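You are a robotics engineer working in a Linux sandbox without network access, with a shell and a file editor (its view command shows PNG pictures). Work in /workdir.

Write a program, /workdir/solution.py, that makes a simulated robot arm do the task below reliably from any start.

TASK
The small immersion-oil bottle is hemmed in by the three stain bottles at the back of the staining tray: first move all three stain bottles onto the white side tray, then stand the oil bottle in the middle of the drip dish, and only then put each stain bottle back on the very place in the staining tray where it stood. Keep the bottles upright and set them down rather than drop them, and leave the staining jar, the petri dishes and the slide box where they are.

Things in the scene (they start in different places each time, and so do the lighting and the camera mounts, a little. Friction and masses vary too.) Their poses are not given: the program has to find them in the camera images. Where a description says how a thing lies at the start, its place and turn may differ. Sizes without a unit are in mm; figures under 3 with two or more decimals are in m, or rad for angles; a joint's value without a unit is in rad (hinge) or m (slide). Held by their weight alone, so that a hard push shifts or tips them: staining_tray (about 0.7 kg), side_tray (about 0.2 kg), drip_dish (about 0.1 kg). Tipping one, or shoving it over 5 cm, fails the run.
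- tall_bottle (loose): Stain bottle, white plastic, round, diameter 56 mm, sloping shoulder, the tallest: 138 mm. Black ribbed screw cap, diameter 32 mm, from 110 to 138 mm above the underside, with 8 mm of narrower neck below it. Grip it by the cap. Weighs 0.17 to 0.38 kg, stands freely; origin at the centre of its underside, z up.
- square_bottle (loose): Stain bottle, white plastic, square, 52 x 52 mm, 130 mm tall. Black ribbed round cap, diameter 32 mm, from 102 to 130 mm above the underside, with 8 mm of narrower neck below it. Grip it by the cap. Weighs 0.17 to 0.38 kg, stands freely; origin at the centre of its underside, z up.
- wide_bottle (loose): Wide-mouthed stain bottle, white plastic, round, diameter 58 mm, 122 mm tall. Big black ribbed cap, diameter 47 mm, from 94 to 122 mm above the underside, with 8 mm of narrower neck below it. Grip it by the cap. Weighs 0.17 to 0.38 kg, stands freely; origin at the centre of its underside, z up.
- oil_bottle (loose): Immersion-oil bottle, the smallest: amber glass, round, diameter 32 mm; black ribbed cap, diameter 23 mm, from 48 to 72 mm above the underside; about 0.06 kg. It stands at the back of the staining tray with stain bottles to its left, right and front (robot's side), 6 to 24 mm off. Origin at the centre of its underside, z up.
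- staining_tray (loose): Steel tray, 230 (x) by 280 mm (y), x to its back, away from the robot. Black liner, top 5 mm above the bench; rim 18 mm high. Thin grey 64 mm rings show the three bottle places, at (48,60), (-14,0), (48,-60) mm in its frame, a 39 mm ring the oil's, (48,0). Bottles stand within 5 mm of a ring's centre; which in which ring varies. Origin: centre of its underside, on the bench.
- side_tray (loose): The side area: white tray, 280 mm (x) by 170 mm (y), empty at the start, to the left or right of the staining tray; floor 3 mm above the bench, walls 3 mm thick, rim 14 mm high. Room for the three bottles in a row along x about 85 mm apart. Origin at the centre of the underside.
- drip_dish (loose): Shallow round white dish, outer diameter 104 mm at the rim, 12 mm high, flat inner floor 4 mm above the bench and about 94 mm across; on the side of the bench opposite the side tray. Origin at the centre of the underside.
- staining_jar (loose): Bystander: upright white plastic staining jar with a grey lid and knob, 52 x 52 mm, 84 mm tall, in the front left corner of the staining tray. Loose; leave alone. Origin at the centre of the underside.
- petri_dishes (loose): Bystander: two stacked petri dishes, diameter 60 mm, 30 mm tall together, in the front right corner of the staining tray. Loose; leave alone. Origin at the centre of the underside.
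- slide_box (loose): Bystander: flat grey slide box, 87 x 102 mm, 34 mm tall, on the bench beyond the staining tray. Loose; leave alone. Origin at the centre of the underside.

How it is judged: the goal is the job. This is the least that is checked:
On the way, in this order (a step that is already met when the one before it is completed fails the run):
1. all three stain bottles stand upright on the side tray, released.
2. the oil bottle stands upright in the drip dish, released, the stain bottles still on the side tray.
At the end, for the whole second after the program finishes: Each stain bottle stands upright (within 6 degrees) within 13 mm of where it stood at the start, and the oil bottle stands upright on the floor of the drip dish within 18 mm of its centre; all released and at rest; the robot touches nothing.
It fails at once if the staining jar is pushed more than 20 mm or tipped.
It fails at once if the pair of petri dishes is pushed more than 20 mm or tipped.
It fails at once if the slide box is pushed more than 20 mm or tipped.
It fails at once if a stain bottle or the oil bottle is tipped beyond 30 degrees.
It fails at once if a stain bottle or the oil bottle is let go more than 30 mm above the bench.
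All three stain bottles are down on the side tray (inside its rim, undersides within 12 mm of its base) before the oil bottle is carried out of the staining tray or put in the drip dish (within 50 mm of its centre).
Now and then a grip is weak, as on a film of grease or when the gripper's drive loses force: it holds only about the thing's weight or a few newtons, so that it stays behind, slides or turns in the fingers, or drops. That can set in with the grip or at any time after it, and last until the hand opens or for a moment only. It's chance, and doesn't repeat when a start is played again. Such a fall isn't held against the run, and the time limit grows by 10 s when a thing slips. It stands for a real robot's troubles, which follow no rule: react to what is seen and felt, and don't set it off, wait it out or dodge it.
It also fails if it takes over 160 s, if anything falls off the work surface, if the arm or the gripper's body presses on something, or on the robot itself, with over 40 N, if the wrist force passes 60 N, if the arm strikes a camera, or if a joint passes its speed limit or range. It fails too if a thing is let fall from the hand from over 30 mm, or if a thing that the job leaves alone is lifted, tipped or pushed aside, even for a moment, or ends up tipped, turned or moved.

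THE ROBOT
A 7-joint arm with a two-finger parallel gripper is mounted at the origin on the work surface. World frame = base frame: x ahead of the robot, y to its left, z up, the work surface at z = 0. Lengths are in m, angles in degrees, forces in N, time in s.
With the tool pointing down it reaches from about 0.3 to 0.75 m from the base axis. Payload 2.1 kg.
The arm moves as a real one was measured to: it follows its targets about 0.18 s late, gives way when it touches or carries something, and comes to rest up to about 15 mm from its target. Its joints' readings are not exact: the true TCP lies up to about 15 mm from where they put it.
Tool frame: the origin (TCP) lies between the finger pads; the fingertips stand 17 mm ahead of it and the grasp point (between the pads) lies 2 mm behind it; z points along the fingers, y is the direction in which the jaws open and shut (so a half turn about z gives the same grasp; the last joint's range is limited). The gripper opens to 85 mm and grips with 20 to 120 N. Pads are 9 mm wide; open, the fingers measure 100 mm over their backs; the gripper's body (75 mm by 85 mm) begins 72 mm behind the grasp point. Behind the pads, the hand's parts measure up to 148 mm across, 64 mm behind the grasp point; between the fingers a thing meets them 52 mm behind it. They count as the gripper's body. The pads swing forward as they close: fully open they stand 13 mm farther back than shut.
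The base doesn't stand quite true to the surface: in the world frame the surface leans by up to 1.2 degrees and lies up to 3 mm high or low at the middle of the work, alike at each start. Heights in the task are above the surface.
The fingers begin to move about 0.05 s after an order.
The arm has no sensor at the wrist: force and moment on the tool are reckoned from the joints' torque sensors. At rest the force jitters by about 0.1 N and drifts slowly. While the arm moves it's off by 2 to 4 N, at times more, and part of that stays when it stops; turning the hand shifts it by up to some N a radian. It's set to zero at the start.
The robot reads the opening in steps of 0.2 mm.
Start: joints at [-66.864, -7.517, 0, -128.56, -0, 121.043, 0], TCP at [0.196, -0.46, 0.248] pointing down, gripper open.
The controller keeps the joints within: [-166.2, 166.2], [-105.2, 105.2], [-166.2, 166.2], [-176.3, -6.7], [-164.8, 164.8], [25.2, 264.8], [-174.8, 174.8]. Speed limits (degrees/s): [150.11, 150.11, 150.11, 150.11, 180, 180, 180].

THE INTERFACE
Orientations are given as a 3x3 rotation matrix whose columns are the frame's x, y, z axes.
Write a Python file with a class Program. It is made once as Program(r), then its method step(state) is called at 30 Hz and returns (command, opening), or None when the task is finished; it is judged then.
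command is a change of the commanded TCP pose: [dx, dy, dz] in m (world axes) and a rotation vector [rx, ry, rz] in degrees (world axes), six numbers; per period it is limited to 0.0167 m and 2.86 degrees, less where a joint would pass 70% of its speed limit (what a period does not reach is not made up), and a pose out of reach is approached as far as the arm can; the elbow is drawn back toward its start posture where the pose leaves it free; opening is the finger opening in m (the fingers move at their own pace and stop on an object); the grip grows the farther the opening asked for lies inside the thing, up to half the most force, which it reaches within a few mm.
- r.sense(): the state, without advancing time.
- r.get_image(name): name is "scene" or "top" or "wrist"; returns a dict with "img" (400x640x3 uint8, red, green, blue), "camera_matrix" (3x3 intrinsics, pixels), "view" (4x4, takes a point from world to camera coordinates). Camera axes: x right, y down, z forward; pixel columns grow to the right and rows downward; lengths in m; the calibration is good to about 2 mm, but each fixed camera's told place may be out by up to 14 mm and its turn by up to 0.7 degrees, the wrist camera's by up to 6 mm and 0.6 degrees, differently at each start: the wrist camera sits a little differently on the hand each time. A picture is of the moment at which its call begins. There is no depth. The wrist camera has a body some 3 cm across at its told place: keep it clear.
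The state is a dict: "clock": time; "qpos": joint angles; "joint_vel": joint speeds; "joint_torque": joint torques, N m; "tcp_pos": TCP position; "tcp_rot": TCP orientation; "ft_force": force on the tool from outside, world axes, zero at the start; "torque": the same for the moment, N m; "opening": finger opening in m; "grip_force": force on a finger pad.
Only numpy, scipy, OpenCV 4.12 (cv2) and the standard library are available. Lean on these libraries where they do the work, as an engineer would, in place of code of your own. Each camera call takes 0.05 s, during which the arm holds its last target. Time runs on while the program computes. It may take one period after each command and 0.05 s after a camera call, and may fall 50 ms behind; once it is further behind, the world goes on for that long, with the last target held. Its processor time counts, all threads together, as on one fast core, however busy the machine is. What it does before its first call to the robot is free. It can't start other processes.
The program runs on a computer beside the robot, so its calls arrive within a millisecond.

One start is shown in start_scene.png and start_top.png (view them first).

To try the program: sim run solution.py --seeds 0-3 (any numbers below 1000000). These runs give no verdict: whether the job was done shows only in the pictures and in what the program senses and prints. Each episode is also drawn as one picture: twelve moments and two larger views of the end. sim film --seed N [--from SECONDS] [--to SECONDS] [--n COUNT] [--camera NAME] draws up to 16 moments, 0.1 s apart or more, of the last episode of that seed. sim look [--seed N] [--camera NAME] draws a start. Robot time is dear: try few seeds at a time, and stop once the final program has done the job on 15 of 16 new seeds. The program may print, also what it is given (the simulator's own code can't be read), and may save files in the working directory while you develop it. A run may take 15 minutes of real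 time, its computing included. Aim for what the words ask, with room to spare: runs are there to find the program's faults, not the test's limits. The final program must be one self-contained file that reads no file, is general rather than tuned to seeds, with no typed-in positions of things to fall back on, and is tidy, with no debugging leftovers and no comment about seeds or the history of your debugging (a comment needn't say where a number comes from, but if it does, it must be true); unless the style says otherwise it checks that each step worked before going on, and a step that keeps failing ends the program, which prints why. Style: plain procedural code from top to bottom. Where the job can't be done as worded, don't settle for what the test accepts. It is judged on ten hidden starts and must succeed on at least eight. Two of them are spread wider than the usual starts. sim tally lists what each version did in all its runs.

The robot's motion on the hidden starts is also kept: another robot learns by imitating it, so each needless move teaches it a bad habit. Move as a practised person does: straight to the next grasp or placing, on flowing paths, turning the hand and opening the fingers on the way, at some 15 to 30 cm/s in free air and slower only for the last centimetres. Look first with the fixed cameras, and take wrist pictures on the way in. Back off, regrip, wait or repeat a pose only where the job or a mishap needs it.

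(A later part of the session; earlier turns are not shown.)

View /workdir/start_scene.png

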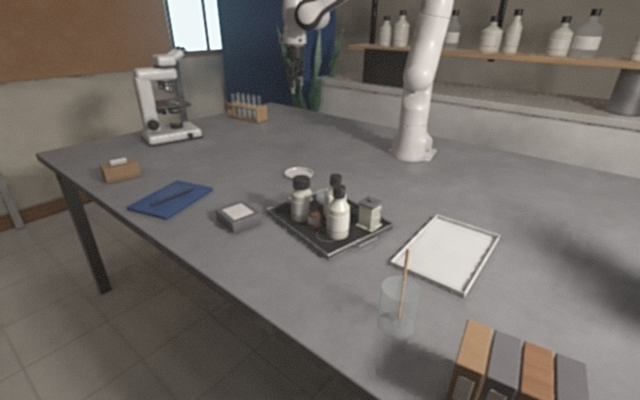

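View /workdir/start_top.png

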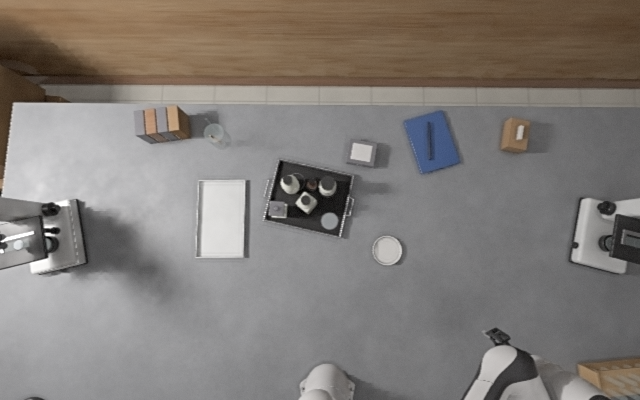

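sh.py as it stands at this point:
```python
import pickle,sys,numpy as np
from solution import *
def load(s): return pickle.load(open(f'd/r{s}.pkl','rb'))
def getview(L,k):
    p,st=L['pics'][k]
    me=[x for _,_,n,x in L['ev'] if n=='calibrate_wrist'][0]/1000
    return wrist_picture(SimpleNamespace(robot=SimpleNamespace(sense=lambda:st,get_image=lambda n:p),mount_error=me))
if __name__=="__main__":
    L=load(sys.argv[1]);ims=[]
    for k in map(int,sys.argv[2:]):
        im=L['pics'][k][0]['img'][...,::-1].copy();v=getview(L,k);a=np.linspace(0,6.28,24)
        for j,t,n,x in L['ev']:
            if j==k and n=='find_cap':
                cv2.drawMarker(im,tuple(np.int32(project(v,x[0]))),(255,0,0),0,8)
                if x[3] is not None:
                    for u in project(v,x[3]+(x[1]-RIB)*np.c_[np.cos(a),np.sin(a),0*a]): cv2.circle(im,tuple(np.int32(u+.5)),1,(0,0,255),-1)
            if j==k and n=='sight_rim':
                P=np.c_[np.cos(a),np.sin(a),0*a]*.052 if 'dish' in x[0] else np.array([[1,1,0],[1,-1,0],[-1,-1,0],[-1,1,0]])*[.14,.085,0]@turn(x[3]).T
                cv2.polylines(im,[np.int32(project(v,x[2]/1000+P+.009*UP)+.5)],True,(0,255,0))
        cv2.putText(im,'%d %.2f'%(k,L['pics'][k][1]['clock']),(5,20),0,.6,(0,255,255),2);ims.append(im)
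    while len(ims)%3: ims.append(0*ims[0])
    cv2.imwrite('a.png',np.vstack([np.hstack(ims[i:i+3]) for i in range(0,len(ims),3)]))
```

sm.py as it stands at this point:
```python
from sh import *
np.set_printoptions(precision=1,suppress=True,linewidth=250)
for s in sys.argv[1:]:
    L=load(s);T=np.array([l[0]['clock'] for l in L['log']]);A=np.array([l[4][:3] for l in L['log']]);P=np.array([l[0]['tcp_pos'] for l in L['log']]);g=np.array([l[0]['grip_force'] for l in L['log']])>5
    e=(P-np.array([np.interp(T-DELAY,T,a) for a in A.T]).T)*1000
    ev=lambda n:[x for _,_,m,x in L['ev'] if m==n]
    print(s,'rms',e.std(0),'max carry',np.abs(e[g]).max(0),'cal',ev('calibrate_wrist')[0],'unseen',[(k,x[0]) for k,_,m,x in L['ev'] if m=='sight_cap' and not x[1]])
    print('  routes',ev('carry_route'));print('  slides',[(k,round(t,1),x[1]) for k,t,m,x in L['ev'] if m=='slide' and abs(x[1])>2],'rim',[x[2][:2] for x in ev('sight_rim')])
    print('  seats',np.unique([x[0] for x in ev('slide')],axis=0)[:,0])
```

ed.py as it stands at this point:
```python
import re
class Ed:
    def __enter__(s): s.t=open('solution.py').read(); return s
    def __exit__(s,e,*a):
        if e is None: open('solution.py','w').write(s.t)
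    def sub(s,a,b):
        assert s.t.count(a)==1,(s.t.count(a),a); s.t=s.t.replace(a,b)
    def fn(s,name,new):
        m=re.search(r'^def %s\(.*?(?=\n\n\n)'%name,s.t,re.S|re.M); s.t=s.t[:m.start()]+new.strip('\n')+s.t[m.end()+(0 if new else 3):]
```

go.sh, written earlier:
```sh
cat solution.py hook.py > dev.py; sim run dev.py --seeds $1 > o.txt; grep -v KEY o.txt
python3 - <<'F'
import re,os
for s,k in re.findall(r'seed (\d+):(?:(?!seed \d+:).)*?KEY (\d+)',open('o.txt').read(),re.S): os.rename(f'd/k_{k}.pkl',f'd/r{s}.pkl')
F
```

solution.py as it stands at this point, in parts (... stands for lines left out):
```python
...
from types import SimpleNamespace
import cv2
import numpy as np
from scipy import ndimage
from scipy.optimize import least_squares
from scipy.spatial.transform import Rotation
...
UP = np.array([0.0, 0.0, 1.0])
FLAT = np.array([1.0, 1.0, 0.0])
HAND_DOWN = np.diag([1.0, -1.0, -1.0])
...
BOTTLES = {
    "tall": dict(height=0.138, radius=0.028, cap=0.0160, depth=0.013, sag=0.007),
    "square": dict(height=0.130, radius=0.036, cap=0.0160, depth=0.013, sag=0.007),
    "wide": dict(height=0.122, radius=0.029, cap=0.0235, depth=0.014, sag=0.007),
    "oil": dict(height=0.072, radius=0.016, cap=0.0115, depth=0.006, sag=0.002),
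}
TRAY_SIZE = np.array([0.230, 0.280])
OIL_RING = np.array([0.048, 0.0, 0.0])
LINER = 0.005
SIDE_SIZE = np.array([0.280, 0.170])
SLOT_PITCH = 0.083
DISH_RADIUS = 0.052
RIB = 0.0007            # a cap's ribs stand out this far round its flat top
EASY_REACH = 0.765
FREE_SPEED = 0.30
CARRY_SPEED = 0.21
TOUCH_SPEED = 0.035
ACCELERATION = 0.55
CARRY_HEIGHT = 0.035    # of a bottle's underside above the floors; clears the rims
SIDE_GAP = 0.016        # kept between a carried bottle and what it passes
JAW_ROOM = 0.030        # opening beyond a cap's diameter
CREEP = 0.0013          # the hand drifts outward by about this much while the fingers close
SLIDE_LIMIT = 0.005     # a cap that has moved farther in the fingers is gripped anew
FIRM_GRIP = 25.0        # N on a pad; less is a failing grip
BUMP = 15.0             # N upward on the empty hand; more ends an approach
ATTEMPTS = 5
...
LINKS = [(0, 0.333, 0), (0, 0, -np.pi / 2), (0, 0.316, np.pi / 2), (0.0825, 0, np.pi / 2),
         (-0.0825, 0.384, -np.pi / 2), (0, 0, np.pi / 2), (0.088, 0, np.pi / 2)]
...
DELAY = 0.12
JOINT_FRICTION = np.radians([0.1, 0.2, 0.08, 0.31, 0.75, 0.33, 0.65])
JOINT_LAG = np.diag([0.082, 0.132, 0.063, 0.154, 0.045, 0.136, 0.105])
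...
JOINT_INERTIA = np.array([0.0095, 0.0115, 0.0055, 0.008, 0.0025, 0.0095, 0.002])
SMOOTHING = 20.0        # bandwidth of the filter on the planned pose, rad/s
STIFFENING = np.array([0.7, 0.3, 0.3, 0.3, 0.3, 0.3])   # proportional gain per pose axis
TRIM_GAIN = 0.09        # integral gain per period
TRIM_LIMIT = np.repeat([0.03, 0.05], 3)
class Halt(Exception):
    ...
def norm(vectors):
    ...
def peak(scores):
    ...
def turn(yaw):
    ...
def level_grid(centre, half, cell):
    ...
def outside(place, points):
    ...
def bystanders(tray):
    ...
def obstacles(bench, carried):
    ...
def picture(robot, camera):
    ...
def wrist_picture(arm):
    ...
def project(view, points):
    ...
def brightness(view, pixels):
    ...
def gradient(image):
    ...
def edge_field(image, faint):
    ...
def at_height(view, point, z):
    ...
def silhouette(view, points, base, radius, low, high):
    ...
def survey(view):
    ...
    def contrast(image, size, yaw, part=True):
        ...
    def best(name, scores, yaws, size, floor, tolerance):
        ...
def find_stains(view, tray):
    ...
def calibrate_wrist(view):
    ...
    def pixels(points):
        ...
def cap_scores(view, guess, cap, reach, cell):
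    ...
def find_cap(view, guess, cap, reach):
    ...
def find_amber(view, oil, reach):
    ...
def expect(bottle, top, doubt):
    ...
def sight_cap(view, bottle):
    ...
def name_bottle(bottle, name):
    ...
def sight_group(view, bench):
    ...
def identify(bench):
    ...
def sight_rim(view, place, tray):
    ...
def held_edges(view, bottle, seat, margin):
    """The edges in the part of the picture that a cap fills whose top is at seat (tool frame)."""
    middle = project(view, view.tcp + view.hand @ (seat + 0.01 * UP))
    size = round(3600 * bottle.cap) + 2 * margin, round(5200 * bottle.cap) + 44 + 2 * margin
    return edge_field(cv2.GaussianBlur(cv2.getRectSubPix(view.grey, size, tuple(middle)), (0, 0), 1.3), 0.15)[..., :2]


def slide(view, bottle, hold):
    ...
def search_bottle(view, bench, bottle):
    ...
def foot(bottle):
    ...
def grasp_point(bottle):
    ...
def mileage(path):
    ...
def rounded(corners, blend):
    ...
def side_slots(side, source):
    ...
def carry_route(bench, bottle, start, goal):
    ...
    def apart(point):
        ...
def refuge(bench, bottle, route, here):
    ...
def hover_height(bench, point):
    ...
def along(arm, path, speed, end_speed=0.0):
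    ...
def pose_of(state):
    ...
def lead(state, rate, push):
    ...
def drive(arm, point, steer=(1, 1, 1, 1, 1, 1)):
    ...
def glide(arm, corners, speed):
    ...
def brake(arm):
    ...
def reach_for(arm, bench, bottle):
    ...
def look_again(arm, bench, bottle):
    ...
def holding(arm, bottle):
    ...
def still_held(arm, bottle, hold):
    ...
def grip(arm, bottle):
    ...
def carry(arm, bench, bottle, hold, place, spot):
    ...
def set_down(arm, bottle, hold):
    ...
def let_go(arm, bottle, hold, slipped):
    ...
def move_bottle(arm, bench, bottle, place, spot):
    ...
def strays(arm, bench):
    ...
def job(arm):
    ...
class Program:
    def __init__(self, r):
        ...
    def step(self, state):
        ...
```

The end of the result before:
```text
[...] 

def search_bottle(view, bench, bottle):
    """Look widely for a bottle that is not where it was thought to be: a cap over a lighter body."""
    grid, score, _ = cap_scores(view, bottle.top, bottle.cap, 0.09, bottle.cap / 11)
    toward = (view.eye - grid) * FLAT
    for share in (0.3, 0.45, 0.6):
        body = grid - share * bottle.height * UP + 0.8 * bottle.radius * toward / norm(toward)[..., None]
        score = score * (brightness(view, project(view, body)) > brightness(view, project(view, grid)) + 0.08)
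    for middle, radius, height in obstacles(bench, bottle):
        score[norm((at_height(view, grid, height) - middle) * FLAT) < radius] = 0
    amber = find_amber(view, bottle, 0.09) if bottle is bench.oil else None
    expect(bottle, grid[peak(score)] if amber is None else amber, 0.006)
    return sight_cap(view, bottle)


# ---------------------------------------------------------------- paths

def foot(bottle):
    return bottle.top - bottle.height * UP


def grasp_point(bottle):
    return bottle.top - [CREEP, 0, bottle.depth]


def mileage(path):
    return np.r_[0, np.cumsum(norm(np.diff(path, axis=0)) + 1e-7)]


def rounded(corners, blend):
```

```bash
cd /workdir; python3 sh.py 203 10 20 30 31 43 54; cat > t12.py <<'E'
from sh import *
# least clearance of the carried bottle to obstacles taller than its underside, away from the ends
for s in sys.argv[1:]:
    L=load(s);ev=lambda n:[(t,x) for _,t,m,x in L['ev'] if m==n]
    idn=ev('identify')[0][1];tray=SimpleNamespace(centre=idn[0]/1000,yaw=np.radians(ev('survey')[0][1][0][1]));pos={n:p/1000 for n,p in idn[3:]};o=[]
    T=np.array([l[0]['clock'] for l in L['log']]);P=np.array([l[0]['tcp_pos'] for l in L['log']]);g=np.array([l[0]['grip_force'] for l in L['log']])>5
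    for t,x in ev('carry_route'):
        i=np.searchsorted(T,t);j=i+np.argmin(g[i:]);Q=P[i:j];best=(9,'')
        ob=[(p,BOTTLES[n]['radius'],BOTTLES[n]['height'],n) for n,p in pos.items() if n!=x[0]]+[(*b,n) for b,n in zip(bystanders(tray),('jar','petri'))]
        for p,r,h,n in ob:
            gap=norm((Q-p)*FLAT)-r-BOTTLES[x[0]]['radius'];m=Q[:,2]-Q[0,2]<h+.005
            if gap[m].min()<min(gap[0],gap[-1])-.002: best=min(best,(gap[m].min(),n))
        o.append('%s-%s %.0f'%(x[0],best[1],best[0]*1000) if best[1] else '.');pos[x[0]]=Q[-1]
    print(s,o)
E
python3 t12.py 10 11 12 13 14 15 203 237 216 244
```

View /workdir/a.png

```text
10 ['wide-petri 34', 'square-wide 13', 'tall-square 17', 'oil-jar 33', 'tall-petri 50', 'square-tall 30', 'wide-petri 41']
11 ['wide-jar 29', 'tall-wide 18', 'square-tall 13', 'oil-petri 95', 'square-jar 30', 'tall-jar 26', 'wide-jar 31']
12 ['.', '.', 'wide-oil 13', 'oil-jar 57', 'wide-jar 51', 'square-petri 38', 'tall-petri 31']
13 ['square-oil 24', 'wide-jar 18', 'tall-jar 21', 'oil-petri 66', 'tall-jar 31', 'wide-jar 36', 'square-jar 31']
14 ['square-oil 20', 'wide-square 13', 'tall-oil 15', 'oil-petri 34', 'tall-petri 47', 'wide-jar 33', 'square-jar 37']
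15 ['tall-oil 24', 'wide-oil 15', 'square-wide 17', 'oil-petri 50', 'square-jar 39', 'wide-jar 26', 'tall-jar 29']
203 ['square-petri 29', 'wide-square 11', 'tall-oil 16', 'oil-jar 38', 'tall-petri 67', 'wide-petri 31', 'square-petri 36']
237 ['wide-petri 30', 'tall-oil 16', 'square-tall 12', 'oil-jar 91', 'square-petri 32', 'tall-petri 34', 'wide-tall 37']
216 ['wide-jar 32', 'square-jar 22', 'tall-square 18', 'oil-petri 33', 'tall-jar 48', 'square-jar 33', 'wide-jar 29']
244 ['tall-petri 38', 'wide-tall 19', 'square-wide 13', 'oil-jar 49', 'square-petri 56', 'wide-petri 39', 'tall-wide 24']
```

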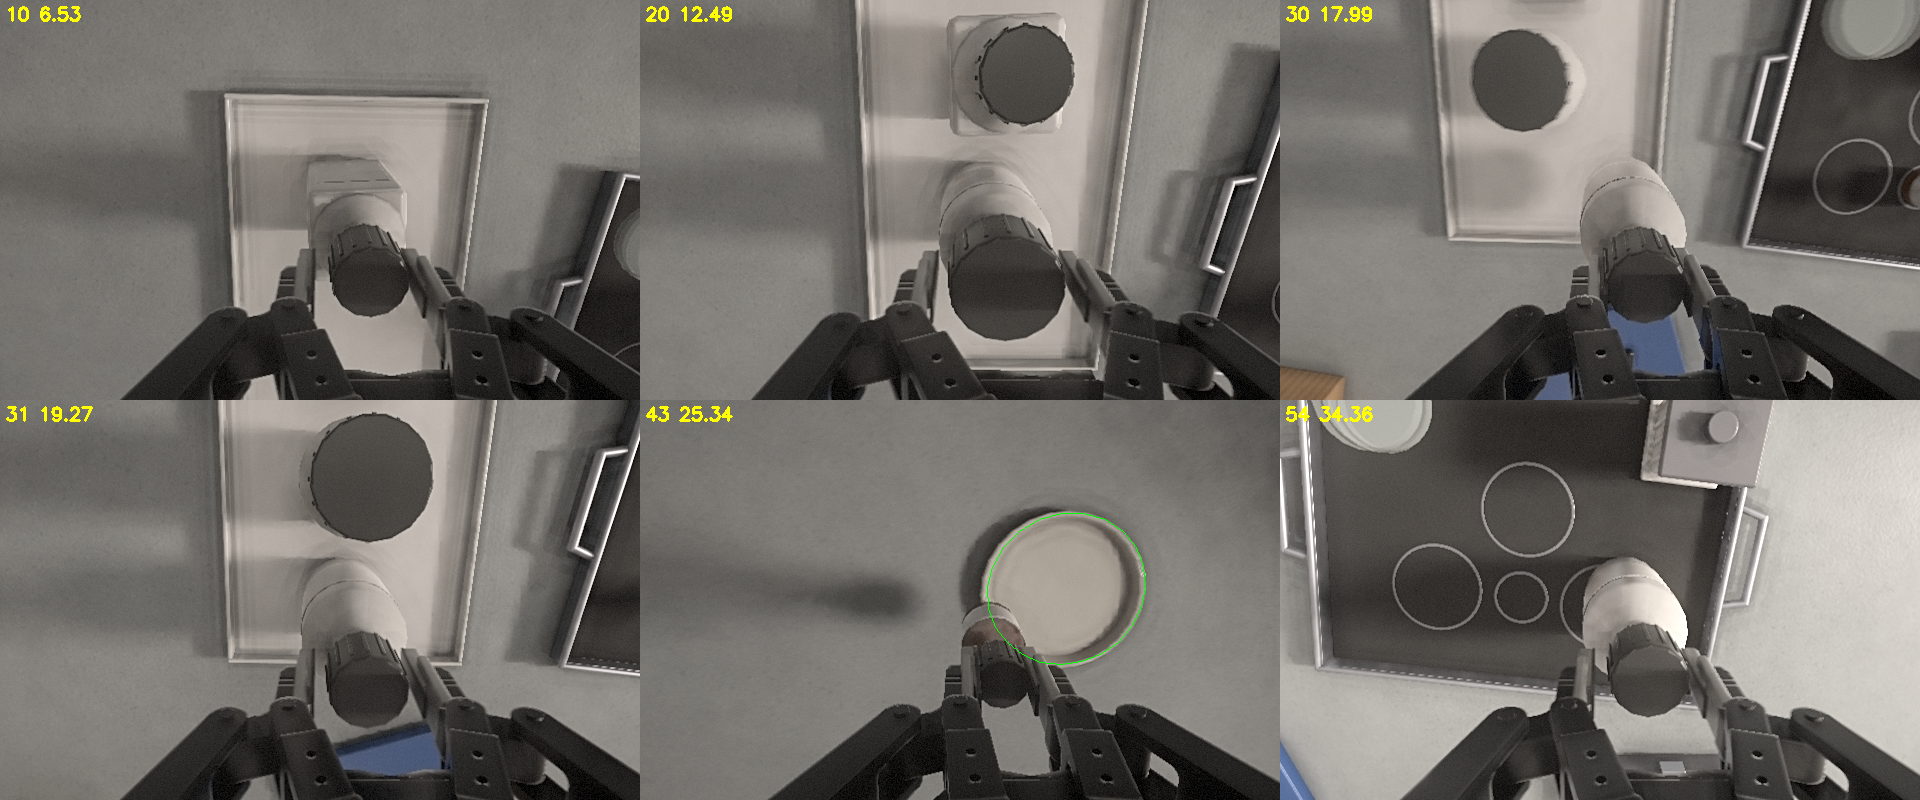

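```bash
cd /workdir; sed -i "s/PLAN={.*/PLAN={4:('drop',.55,9),6:('drop',.55,9),8:('slide',1.0,2),11:('stay',0,0)}/" inj.py; echo 'EASY_REACH=0' >> inj.py; for s in 203 216; do bash goi.sh $s; done; python3 sm.py 203 216; python3 t12.py 203 216; python3 - <<'E'
from sh import *
ims=[]
for s in(203,216):
    L=load(s);cr=[k for k,_,n,x in L['ev'] if n=='carry_route'];sl=[k for k,_,n,x in L['ev'] if n=='slide']
    ims.append(np.hstack([L['pics'][max(k for k in sl if k<c)][0]['img'][...,::-1] for c in cr[1:4]]))
cv2.imwrite('a.png',np.vstack(ims))
E
```

View /workdir/a.png

```text
seed 203: stopped at 56.57 s: the program stopped with an error, or used up its computing time (56.57 s, 0.57 s of it while the program computed)
  peaks (forces smoothed over 0.04 s; joint_speed as a share of its limit): {'wrist_N': 10.25, 'joint_speed': 0.33}
  printed:
    Traceback (most recent call last):
      File "/workdir/dev.py", line 917, in step
        o=super().step(st)
      File "/workdir/dev.py", line 899, in step
    OSError: [Errno 27] File too large
    The square bottle stands on the side tray, 1 mm off.
    The wide bottle stands on the side tray, 5 mm off.
    The tall bottle stands on the side tray, 2 mm off.
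    INJECT ('drop', 0.55, 9) 23.25
    The oil bottle slipped; gripping it anew.
    The oil bottle stands on the drip dish, 3 mm off.
    INJECT ('drop', 0.55, 9) 34.52
    The tall bottle left the fingers; looking for it.
    The tall bottle stands on the staining tray, 2 mm off.
    INJECT ('slide', 1.0, 2) 44.68
    The wide bottle slipped; gripping it anew.
    The wide bottle stands on the staining tray, 2 mm off.
    The square bottle stands on the staining tray, 1 mm off.
seed 203 drawn, picture: /workdir/pics/film_43_203.png
1 run
seed 216: ran (28.06 s, 0.61 s of it while the program computed)
  peaks (forces smoothed over 0.04 s; joint_speed as a share of its limit): {'wrist_N': 11.37, 'joint_speed': 0.43}
  printed:
    The wide bottle stands on the side tray, 2 mm off.
    The square bottle stands on the side tray, 7 mm off.
    The tall bottle stands on the side tray, 2 mm off.
    INJECT ('drop', 0.55, 9) 23.81
    The oil bottle left the fingers; looking for it.
    Stopped: the oil bottle is not to be seen standing; it may have fallen over.
seed 216 drawn, picture: /workdir/pics/film_44_216.png
1 run
203 rms [2.2 2.5 2.8] max carry [ 5.6  8.2 11.8] cal [-2.6  1.6 -4.9] unseen [(2, 'square')]
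  routes [('square', 35, 271, 268), ('wide', 35, 322, 314), ('tall', 35, 419, 381), ('oil', 35, 600, 597), ('tall', 35, 383, 383), ('wide', 35, 330, 318), ('square', 35, 283, 279)]
  slides [(20, 12.5, -2.6), (31, 19.3, -4.4), (54, 34.4, 7.9), (73, 45.9, 2.6)] rim [array([ 557. , -441.8]), array([ 557. , -449.8]), array([ 557. , -451.8]), array([ 557. , -451.8]), array([493. , 444.2]), array([493. , 446.2])]
  seats [-2.5 -2.2 -1.3 -0.5  0.1  0.2  3.1]
216 rms [2.8 2.5 2.5] max carry [6.9 6.9 7.7] cal [ 2.2  3.8 -2.8] unseen [(3, 'square'), (24, 'tall'), (25, 'tall'), (42, 'oil'), (43, 'oil')]
  routes [('wide', 35, 302, 300), ('square', 35, 436, 335), ('tall', 92, 396, 383), ('oil', 35, 347, 345)]
  slides [(12, 7.6, -3.7), (23, 13.9, 4.5), (34, 20.4, 3.7), (40, 24.0, inf), (41, 24.6, inf)] rim [array([562.9, 358.2]), array([570.9, 362.2])]
  seats [-4.1 -2.7  0.4  0.5]
203 ['square-petri 29', 'wide-square 11', 'tall-oil 16', 'oil-jar 38', 'tall-petri 67', 'wide-petri 31', 'square-petri 36']
216 ['wide-jar 32', 'square-jar 19', 'tall-oil 25', '.']
```

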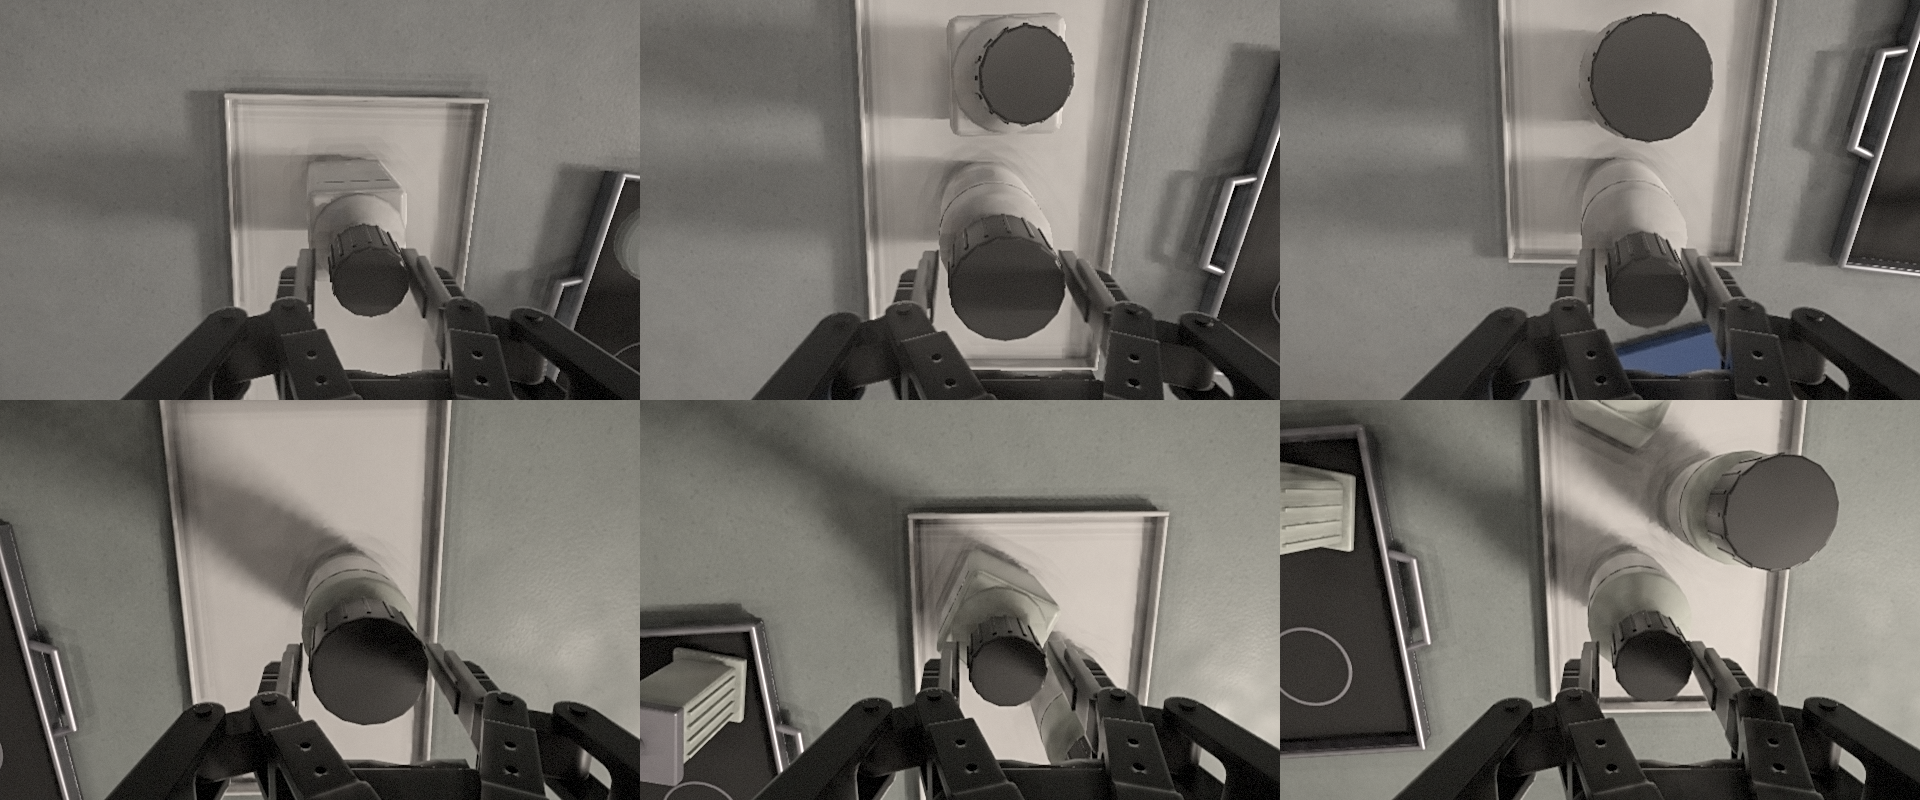

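```bash
cd /workdir; rm -f d/k_*; python3 sh.py 216 40 42 43
```

View /workdir/a.png

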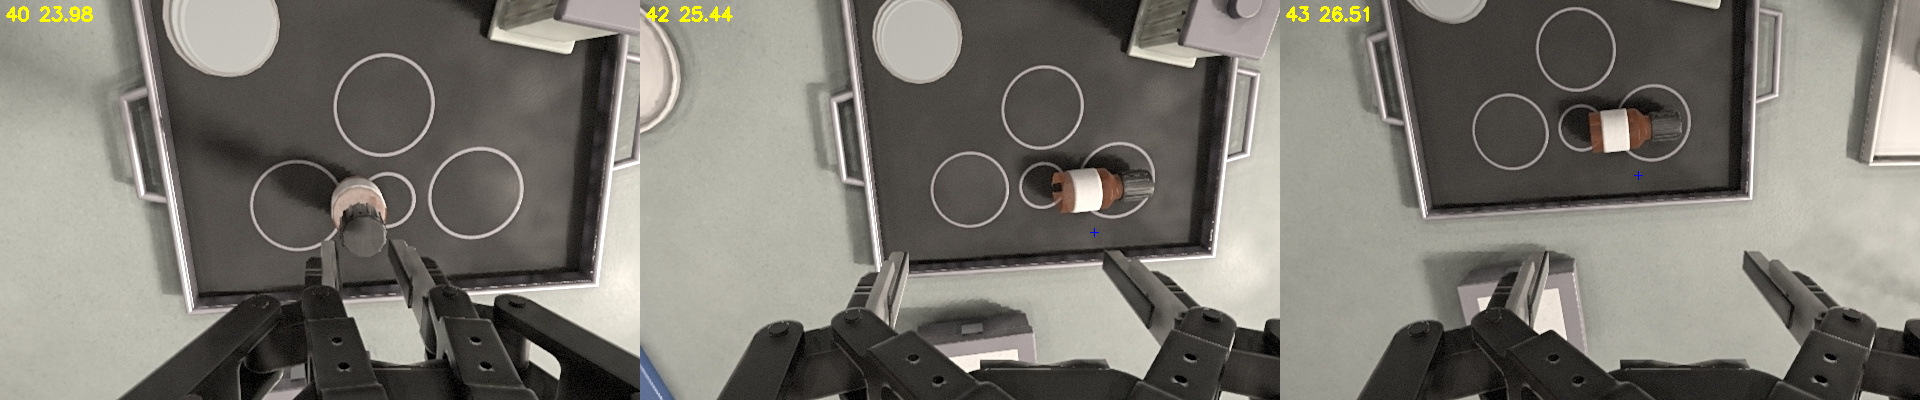

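```bash
cd /workdir; python3 - <<'E'
from ed import Ed
with Ed() as e:
    e.sub("""    size = round(3600 * bottle.cap) + 2 * margin, round(5200 * bottle.cap) + 44 + 2 * margin
    return edge_field(cv2.GaussianBlur(cv2.getRectSubPix(view.grey, size, tuple(middle)), (0, 0), 1.3), 0.15)[..., :2]
""","""    radius = 2600 * bottle.cap      # in pixels, at the fingers' distance
    size = round(1.4 * radius) + 2 * margin, round(2 * radius) + 44 + 2 * margin
    patch = cv2.getRectSubPix(view.grey, size, tuple(middle))
    return edge_field(cv2.GaussianBlur(patch, (0, 0), 1.3), 0.15)[..., :2]
""")
E
sim run solution.py --seeds 1000-1007 | tee f1.txt | grep -v 'printed\|stands on.* [0-4] mm'; grep -c 'stands on' f1.txt
```

```text
seed 1000: ran (48.63 s, 0.56 s of it while the program computed)
  peaks (forces smoothed over 0.04 s; joint_speed as a share of its limit): {'wrist_N': 12.15, 'joint_speed': 0.24}
seed 1001: ran (49.18 s, 0.53 s of it while the program computed)
  peaks (forces smoothed over 0.04 s; joint_speed as a share of its limit): {'wrist_N': 7.02, 'joint_speed': 0.31}
seed 1002: ran (47.48 s, 0.53 s of it while the program computed)
  peaks (forces smoothed over 0.04 s; joint_speed as a share of its limit): {'wrist_N': 9.55, 'joint_speed': 0.27}
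seed 1003: ran (49.75 s, 0.52 s of it while the program computed)
  peaks (forces smoothed over 0.04 s; joint_speed as a share of its limit): {'wrist_N': 9.0, 'joint_speed': 0.36}
seed 1004: ran (52.82 s, 0.52 s of it while the program computed)
  peaks (forces smoothed over 0.04 s; joint_speed as a share of its limit): {'wrist_N': 9.76, 'joint_speed': 0.36}
seed 1005: ran (52.57 s, 0.57 s of it while the program computed)
  peaks (forces smoothed over 0.04 s; joint_speed as a share of its limit): {'wrist_N': 10.33, 'joint_speed': 0.42}
    The square bottle stands on the side tray, 5 mm off.
    The oil bottle slipped; gripping it anew.
seed 1006: ran (49.48 s, 0.53 s of it while the program computed)
  peaks (forces smoothed over 0.04 s; joint_speed as a share of its limit): {'wrist_N': 8.94, 'joint_speed': 0.3}
seed 1007: ran (48.19 s, 0.51 s of it while the program computed)
  peaks (forces smoothed over 0.04 s; joint_speed as a share of its limit): {'wrist_N': 11.27, 'joint_speed': 0.39}
    The wide bottle stands on the side tray, 5 mm off.
seed 1000 drawn, picture: /workdir/pics/film_52_1000.png
seed 1001 drawn, picture: /workdir/pics/film_52_1001.png
seed 1002 drawn, picture: /workdir/pics/film_52_1002.png
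seed 1003 drawn, picture: /workdir/pics/film_52_1003.png
seed 1004 drawn, picture: /workdir/pics/film_52_1004.png
seed 1005 drawn, picture: /workdir/pics/film_52_1005.png
seed 1006 drawn, picture: /workdir/pics/film_52_1006.png
seed 1007 drawn, picture: /workdir/pics/film_52_1007.png
8 run
56
```

View /workdir/pics/film_52_1005.png

```bash
cd /workdir; sim run solution.py --seeds 1008-1015 | tee f2.txt | grep -v 'printed\|stands on.* [0-4] mm'; grep -c 'stands on' f2.txt; sim tally | tail -4
```

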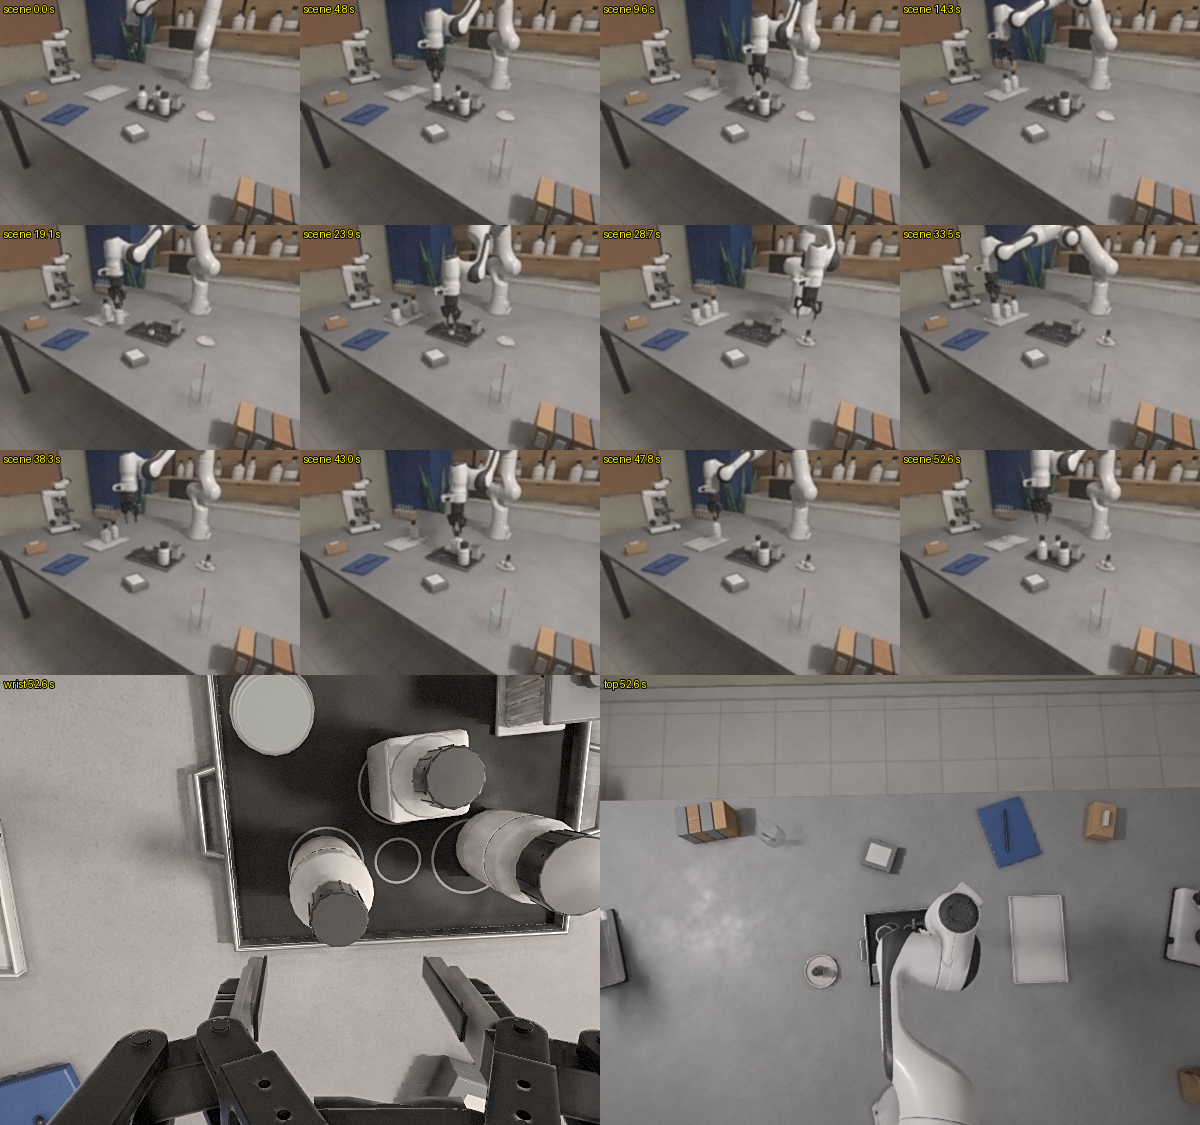

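```text
seed 1008: ran (48.48 s, 0.53 s of it while the program computed)
  peaks (forces smoothed over 0.04 s; joint_speed as a share of its limit): {'wrist_N': 14.01, 'joint_speed': 0.42}
seed 1009: ran (48.24 s, 0.62 s of it while the program computed)
  peaks (forces smoothed over 0.04 s; joint_speed as a share of its limit): {'wrist_N': 10.85, 'joint_speed': 0.23}
seed 1010: ran (48.21 s, 0.54 s of it while the program computed)
  peaks (forces smoothed over 0.04 s; joint_speed as a share of its limit): {'wrist_N': 8.54, 'joint_speed': 0.26}
seed 1011: ran (49.53 s, 0.57 s of it while the program computed)
  peaks (forces smoothed over 0.04 s; joint_speed as a share of its limit): {'wrist_N': 11.03, 'joint_speed': 0.24}
seed 1012: ran (52.58 s, 0.49 s of it while the program computed)
  peaks (forces smoothed over 0.04 s; joint_speed as a share of its limit): {'wrist_N': 8.55, 'joint_speed': 0.29}
    The tall bottle stands on the side tray, 5 mm off.
    The oil bottle slipped; gripping it anew.
seed 1013: ran (47.91 s, 0.53 s of it while the program computed)
  peaks (forces smoothed over 0.04 s; joint_speed as a share of its limit): {'wrist_N': 7.33, 'joint_speed': 0.44}
    The oil bottle slipped; gripping it anew.
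seed 1014: ran (49.21 s, 0.54 s of it while the program computed)
  peaks (forces smoothed over 0.04 s; joint_speed as a share of its limit): {'wrist_N': 13.63, 'joint_speed': 0.39}
    The tall bottle stands on the side tray, 6 mm off.
seed 1015: ran (50.53 s, 0.5 s of it while the program computed)
  peaks (forces smoothed over 0.04 s; joint_speed as a share of its limit): {'wrist_N': 8.81, 'joint_speed': 0.38}
    The oil bottle stands on the drip dish, 10 mm off.
seed 1008 drawn, picture: /workdir/pics/film_60_1008.png
seed 1009 drawn, picture: /workdir/pics/film_60_1009.png
seed 1010 drawn, picture: /workdir/pics/film_60_1010.png
seed 1011 drawn, picture: /workdir/pics/film_60_1011.png
seed 1012 drawn, picture: /workdir/pics/film_60_1012.png
seed 1013 drawn, picture: /workdir/pics/film_60_1013.png
seed 1014 drawn, picture: /workdir/pics/film_60_1014.png
seed 1015 drawn, picture: /workdir/pics/film_60_1015.png
8 run
56
version 9, dev.py: 3 runs, on seeds 16-18; peak wrist force 10 N, highest fall 33 mm, largest shift of a thing to be left alone 435 mm
version 10, dev.py: 4 runs, on seeds 203,216,237,244; peak wrist force 12 N, highest fall 0 mm, largest shift of a thing to be left alone 5 mm
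version 11, dev.py: 2 runs, on seeds 203,216; peak wrist force 11 N, highest fall 23 mm, largest shift of a thing to be left alone 381 mm
version 12, solution.py as it stands: 16 runs, on seeds 1000-1015; peak wrist force 14 N, highest fall 0 mm, largest shift of a thing to be left alone 7 mm
```

```bash
cd /workdir; sim film --seed 1015 --from 23 --to 28 --n 16 --camera wrist; sim film --seed 1012 --from 22.5 --to 30 --n 16 --camera wrist; python3 - <<'E'
import cv2,glob,numpy as np,os
f=sorted(glob.glob('pics/*.png'),key=os.path.getmtime)[-2:];I=[cv2.imread(x) for x in f];cv2.imwrite('b.png',cv2.resize(np.hstack(I),None,fx=2000/(2*I[0].shape[1]),fy=2000/(2*I[0].shape[1]),interpolation=cv2.INTER_AREA))
I=[cv2.imread(glob.glob(f'pics/film_{52 if s<1008 else 60}_{s}.png')[0])[675:] for s in range(1000,1016)]
I=[np.hstack([cv2.resize(i[:,:600],(240,180),interpolation=cv2.INTER_AREA),cv2.resize(i[170:370,720:1090],(260,180))]) for i in I]
cv2.imwrite('c.png',np.vstack([np.hstack(I[i:i+4]) for i in(0,4,8,12)]))
E
for s in 1012-1013 1015; do bash go.sh $s | grep 'seed.*ran\|oil'; done; python3 sm.py 1012 1013 1015 | grep slides
```

View /workdir/b.png

View /workdir/c.png

```text
picture: /workdir/pics/part_0_1015.png
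picture: /workdir/pics/part_1_1012.png
seed 1012: ran (49.7 s, 0.58 s of it while the program computed)
    The oil bottle stands on the drip dish, 3 mm off.
seed 1013: ran (47.15 s, 0.53 s of it while the program computed)
    The oil bottle stands on the drip dish, 1 mm off.
seed 1015: ran (50.3 s, 0.48 s of it while the program computed)
    The oil bottle stands on the drip dish, 3 mm off.
  slides [(10, 7.0, -2.4), (20, 13.3, -2.3), (32, 20.5, -4.8), (53, 34.4, 2.3), (74, 47.1, -4.0)] rim [array([ 459.6, -325.7]), array([ 465.6, -327.7]), array([407.6, 420.3]), array([409.6, 422.3])]
  slides [(31, 19.3, -3.2), (51, 33.0, 7.3)] rim [array([ 547.8, -422. ]), array([ 547.8, -422. ]), array([ 547.8, -424. ]), array([413.8, 218. ])]
  slides [(12, 7.7, -2.5), (22, 13.6, 2.5), (33, 20.2, 2.5), (66, 42.0, -5.9), (76, 47.8, -2.5)] rim [array([505. , 417.8]), array([511. , 423.8]), array([ 539. , -474.2]), array([ 539. , -474.2])]
```

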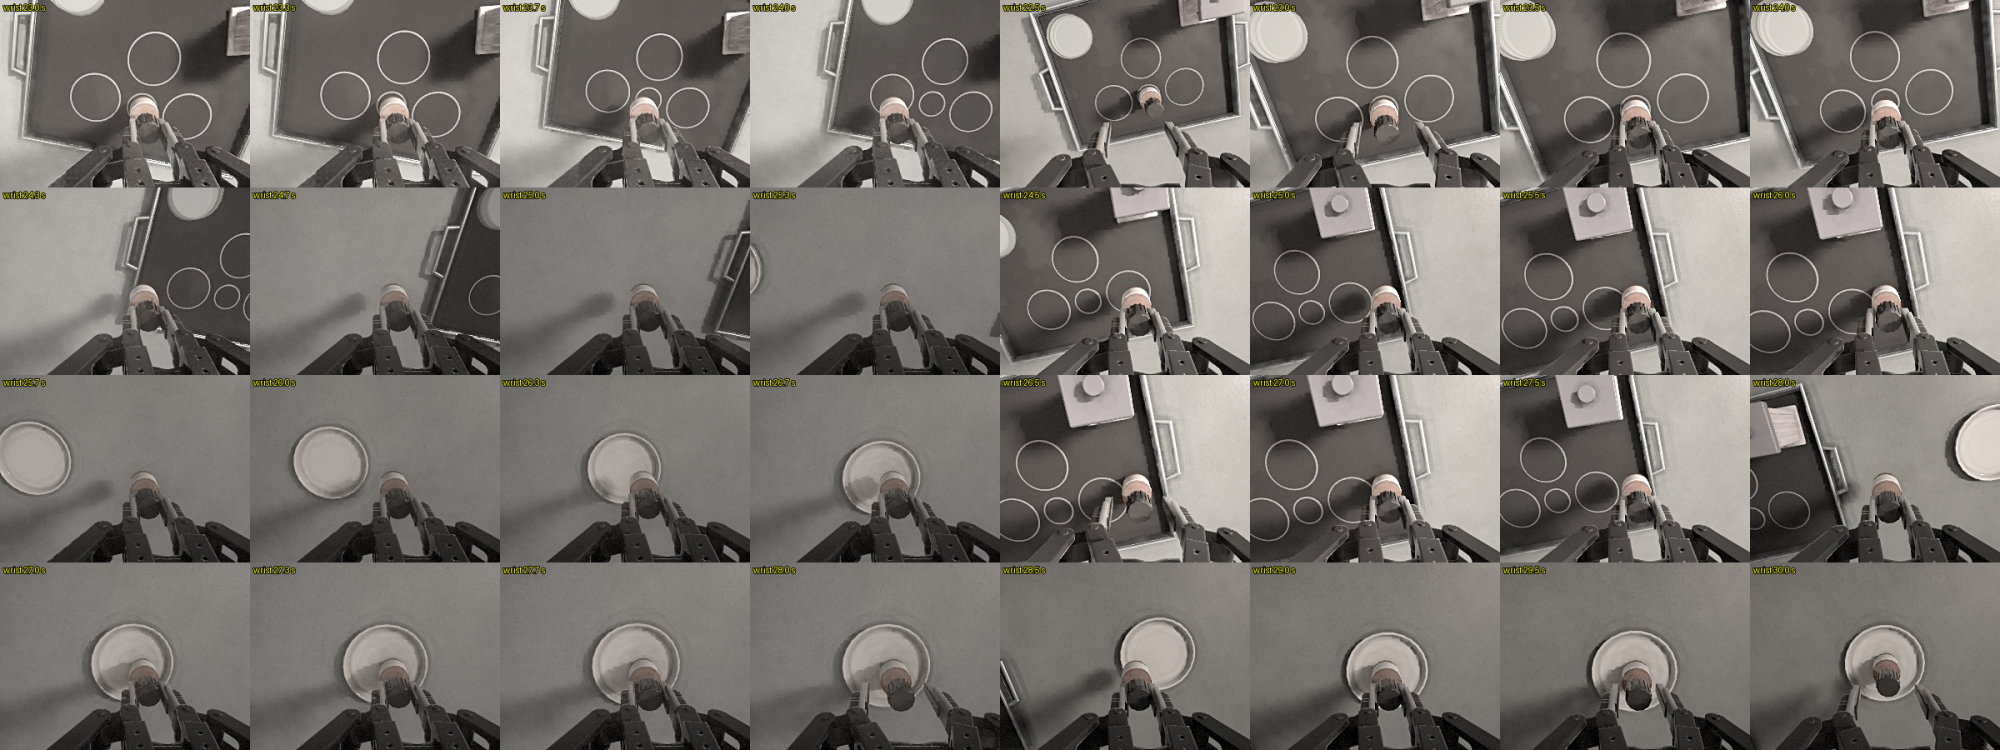

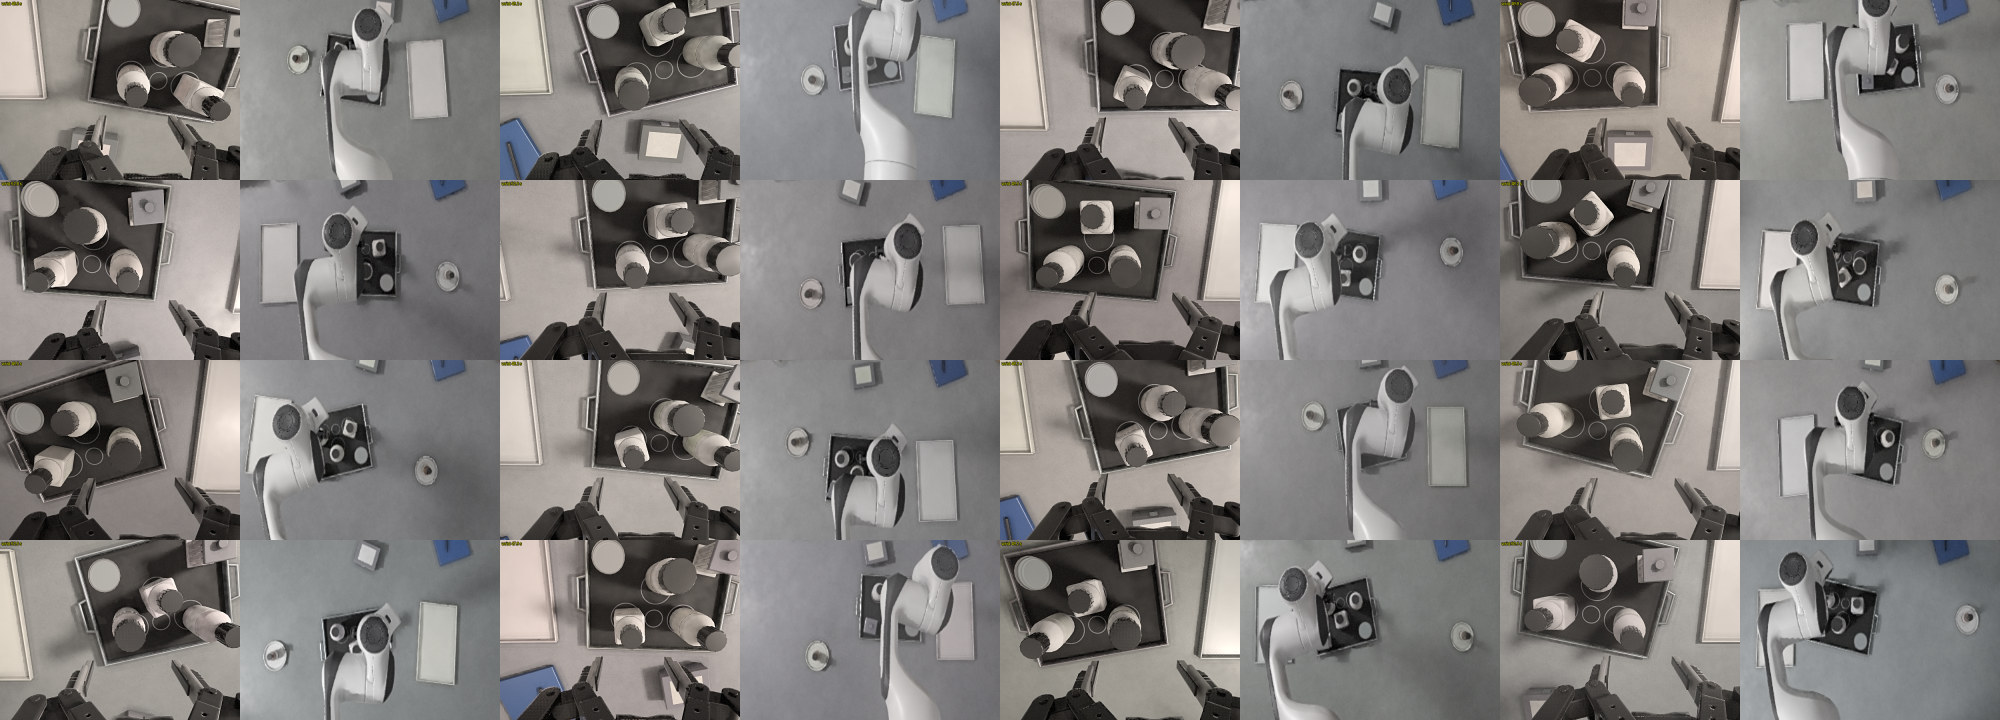

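```bash
cd /workdir; rm -rf d lk __pycache__ [abc].png o.txt f[12].txt go.sh goi.sh t[0-9]*.py idn*.py p[01].py probe.py v.py w.py ed.py ev.py sh.py sm.py hook.py inj.py dev.py; ls; sim tally | grep 'as it stands'
```

```text
pics
solution.py
start_scene.png
start_top.png
version 12, solution.py as it stands: 16 runs, on seeds 1000-1015; peak wrist force 14 N, highest fall 0 mm, largest shift of a thing to be left alone 7 mm
```

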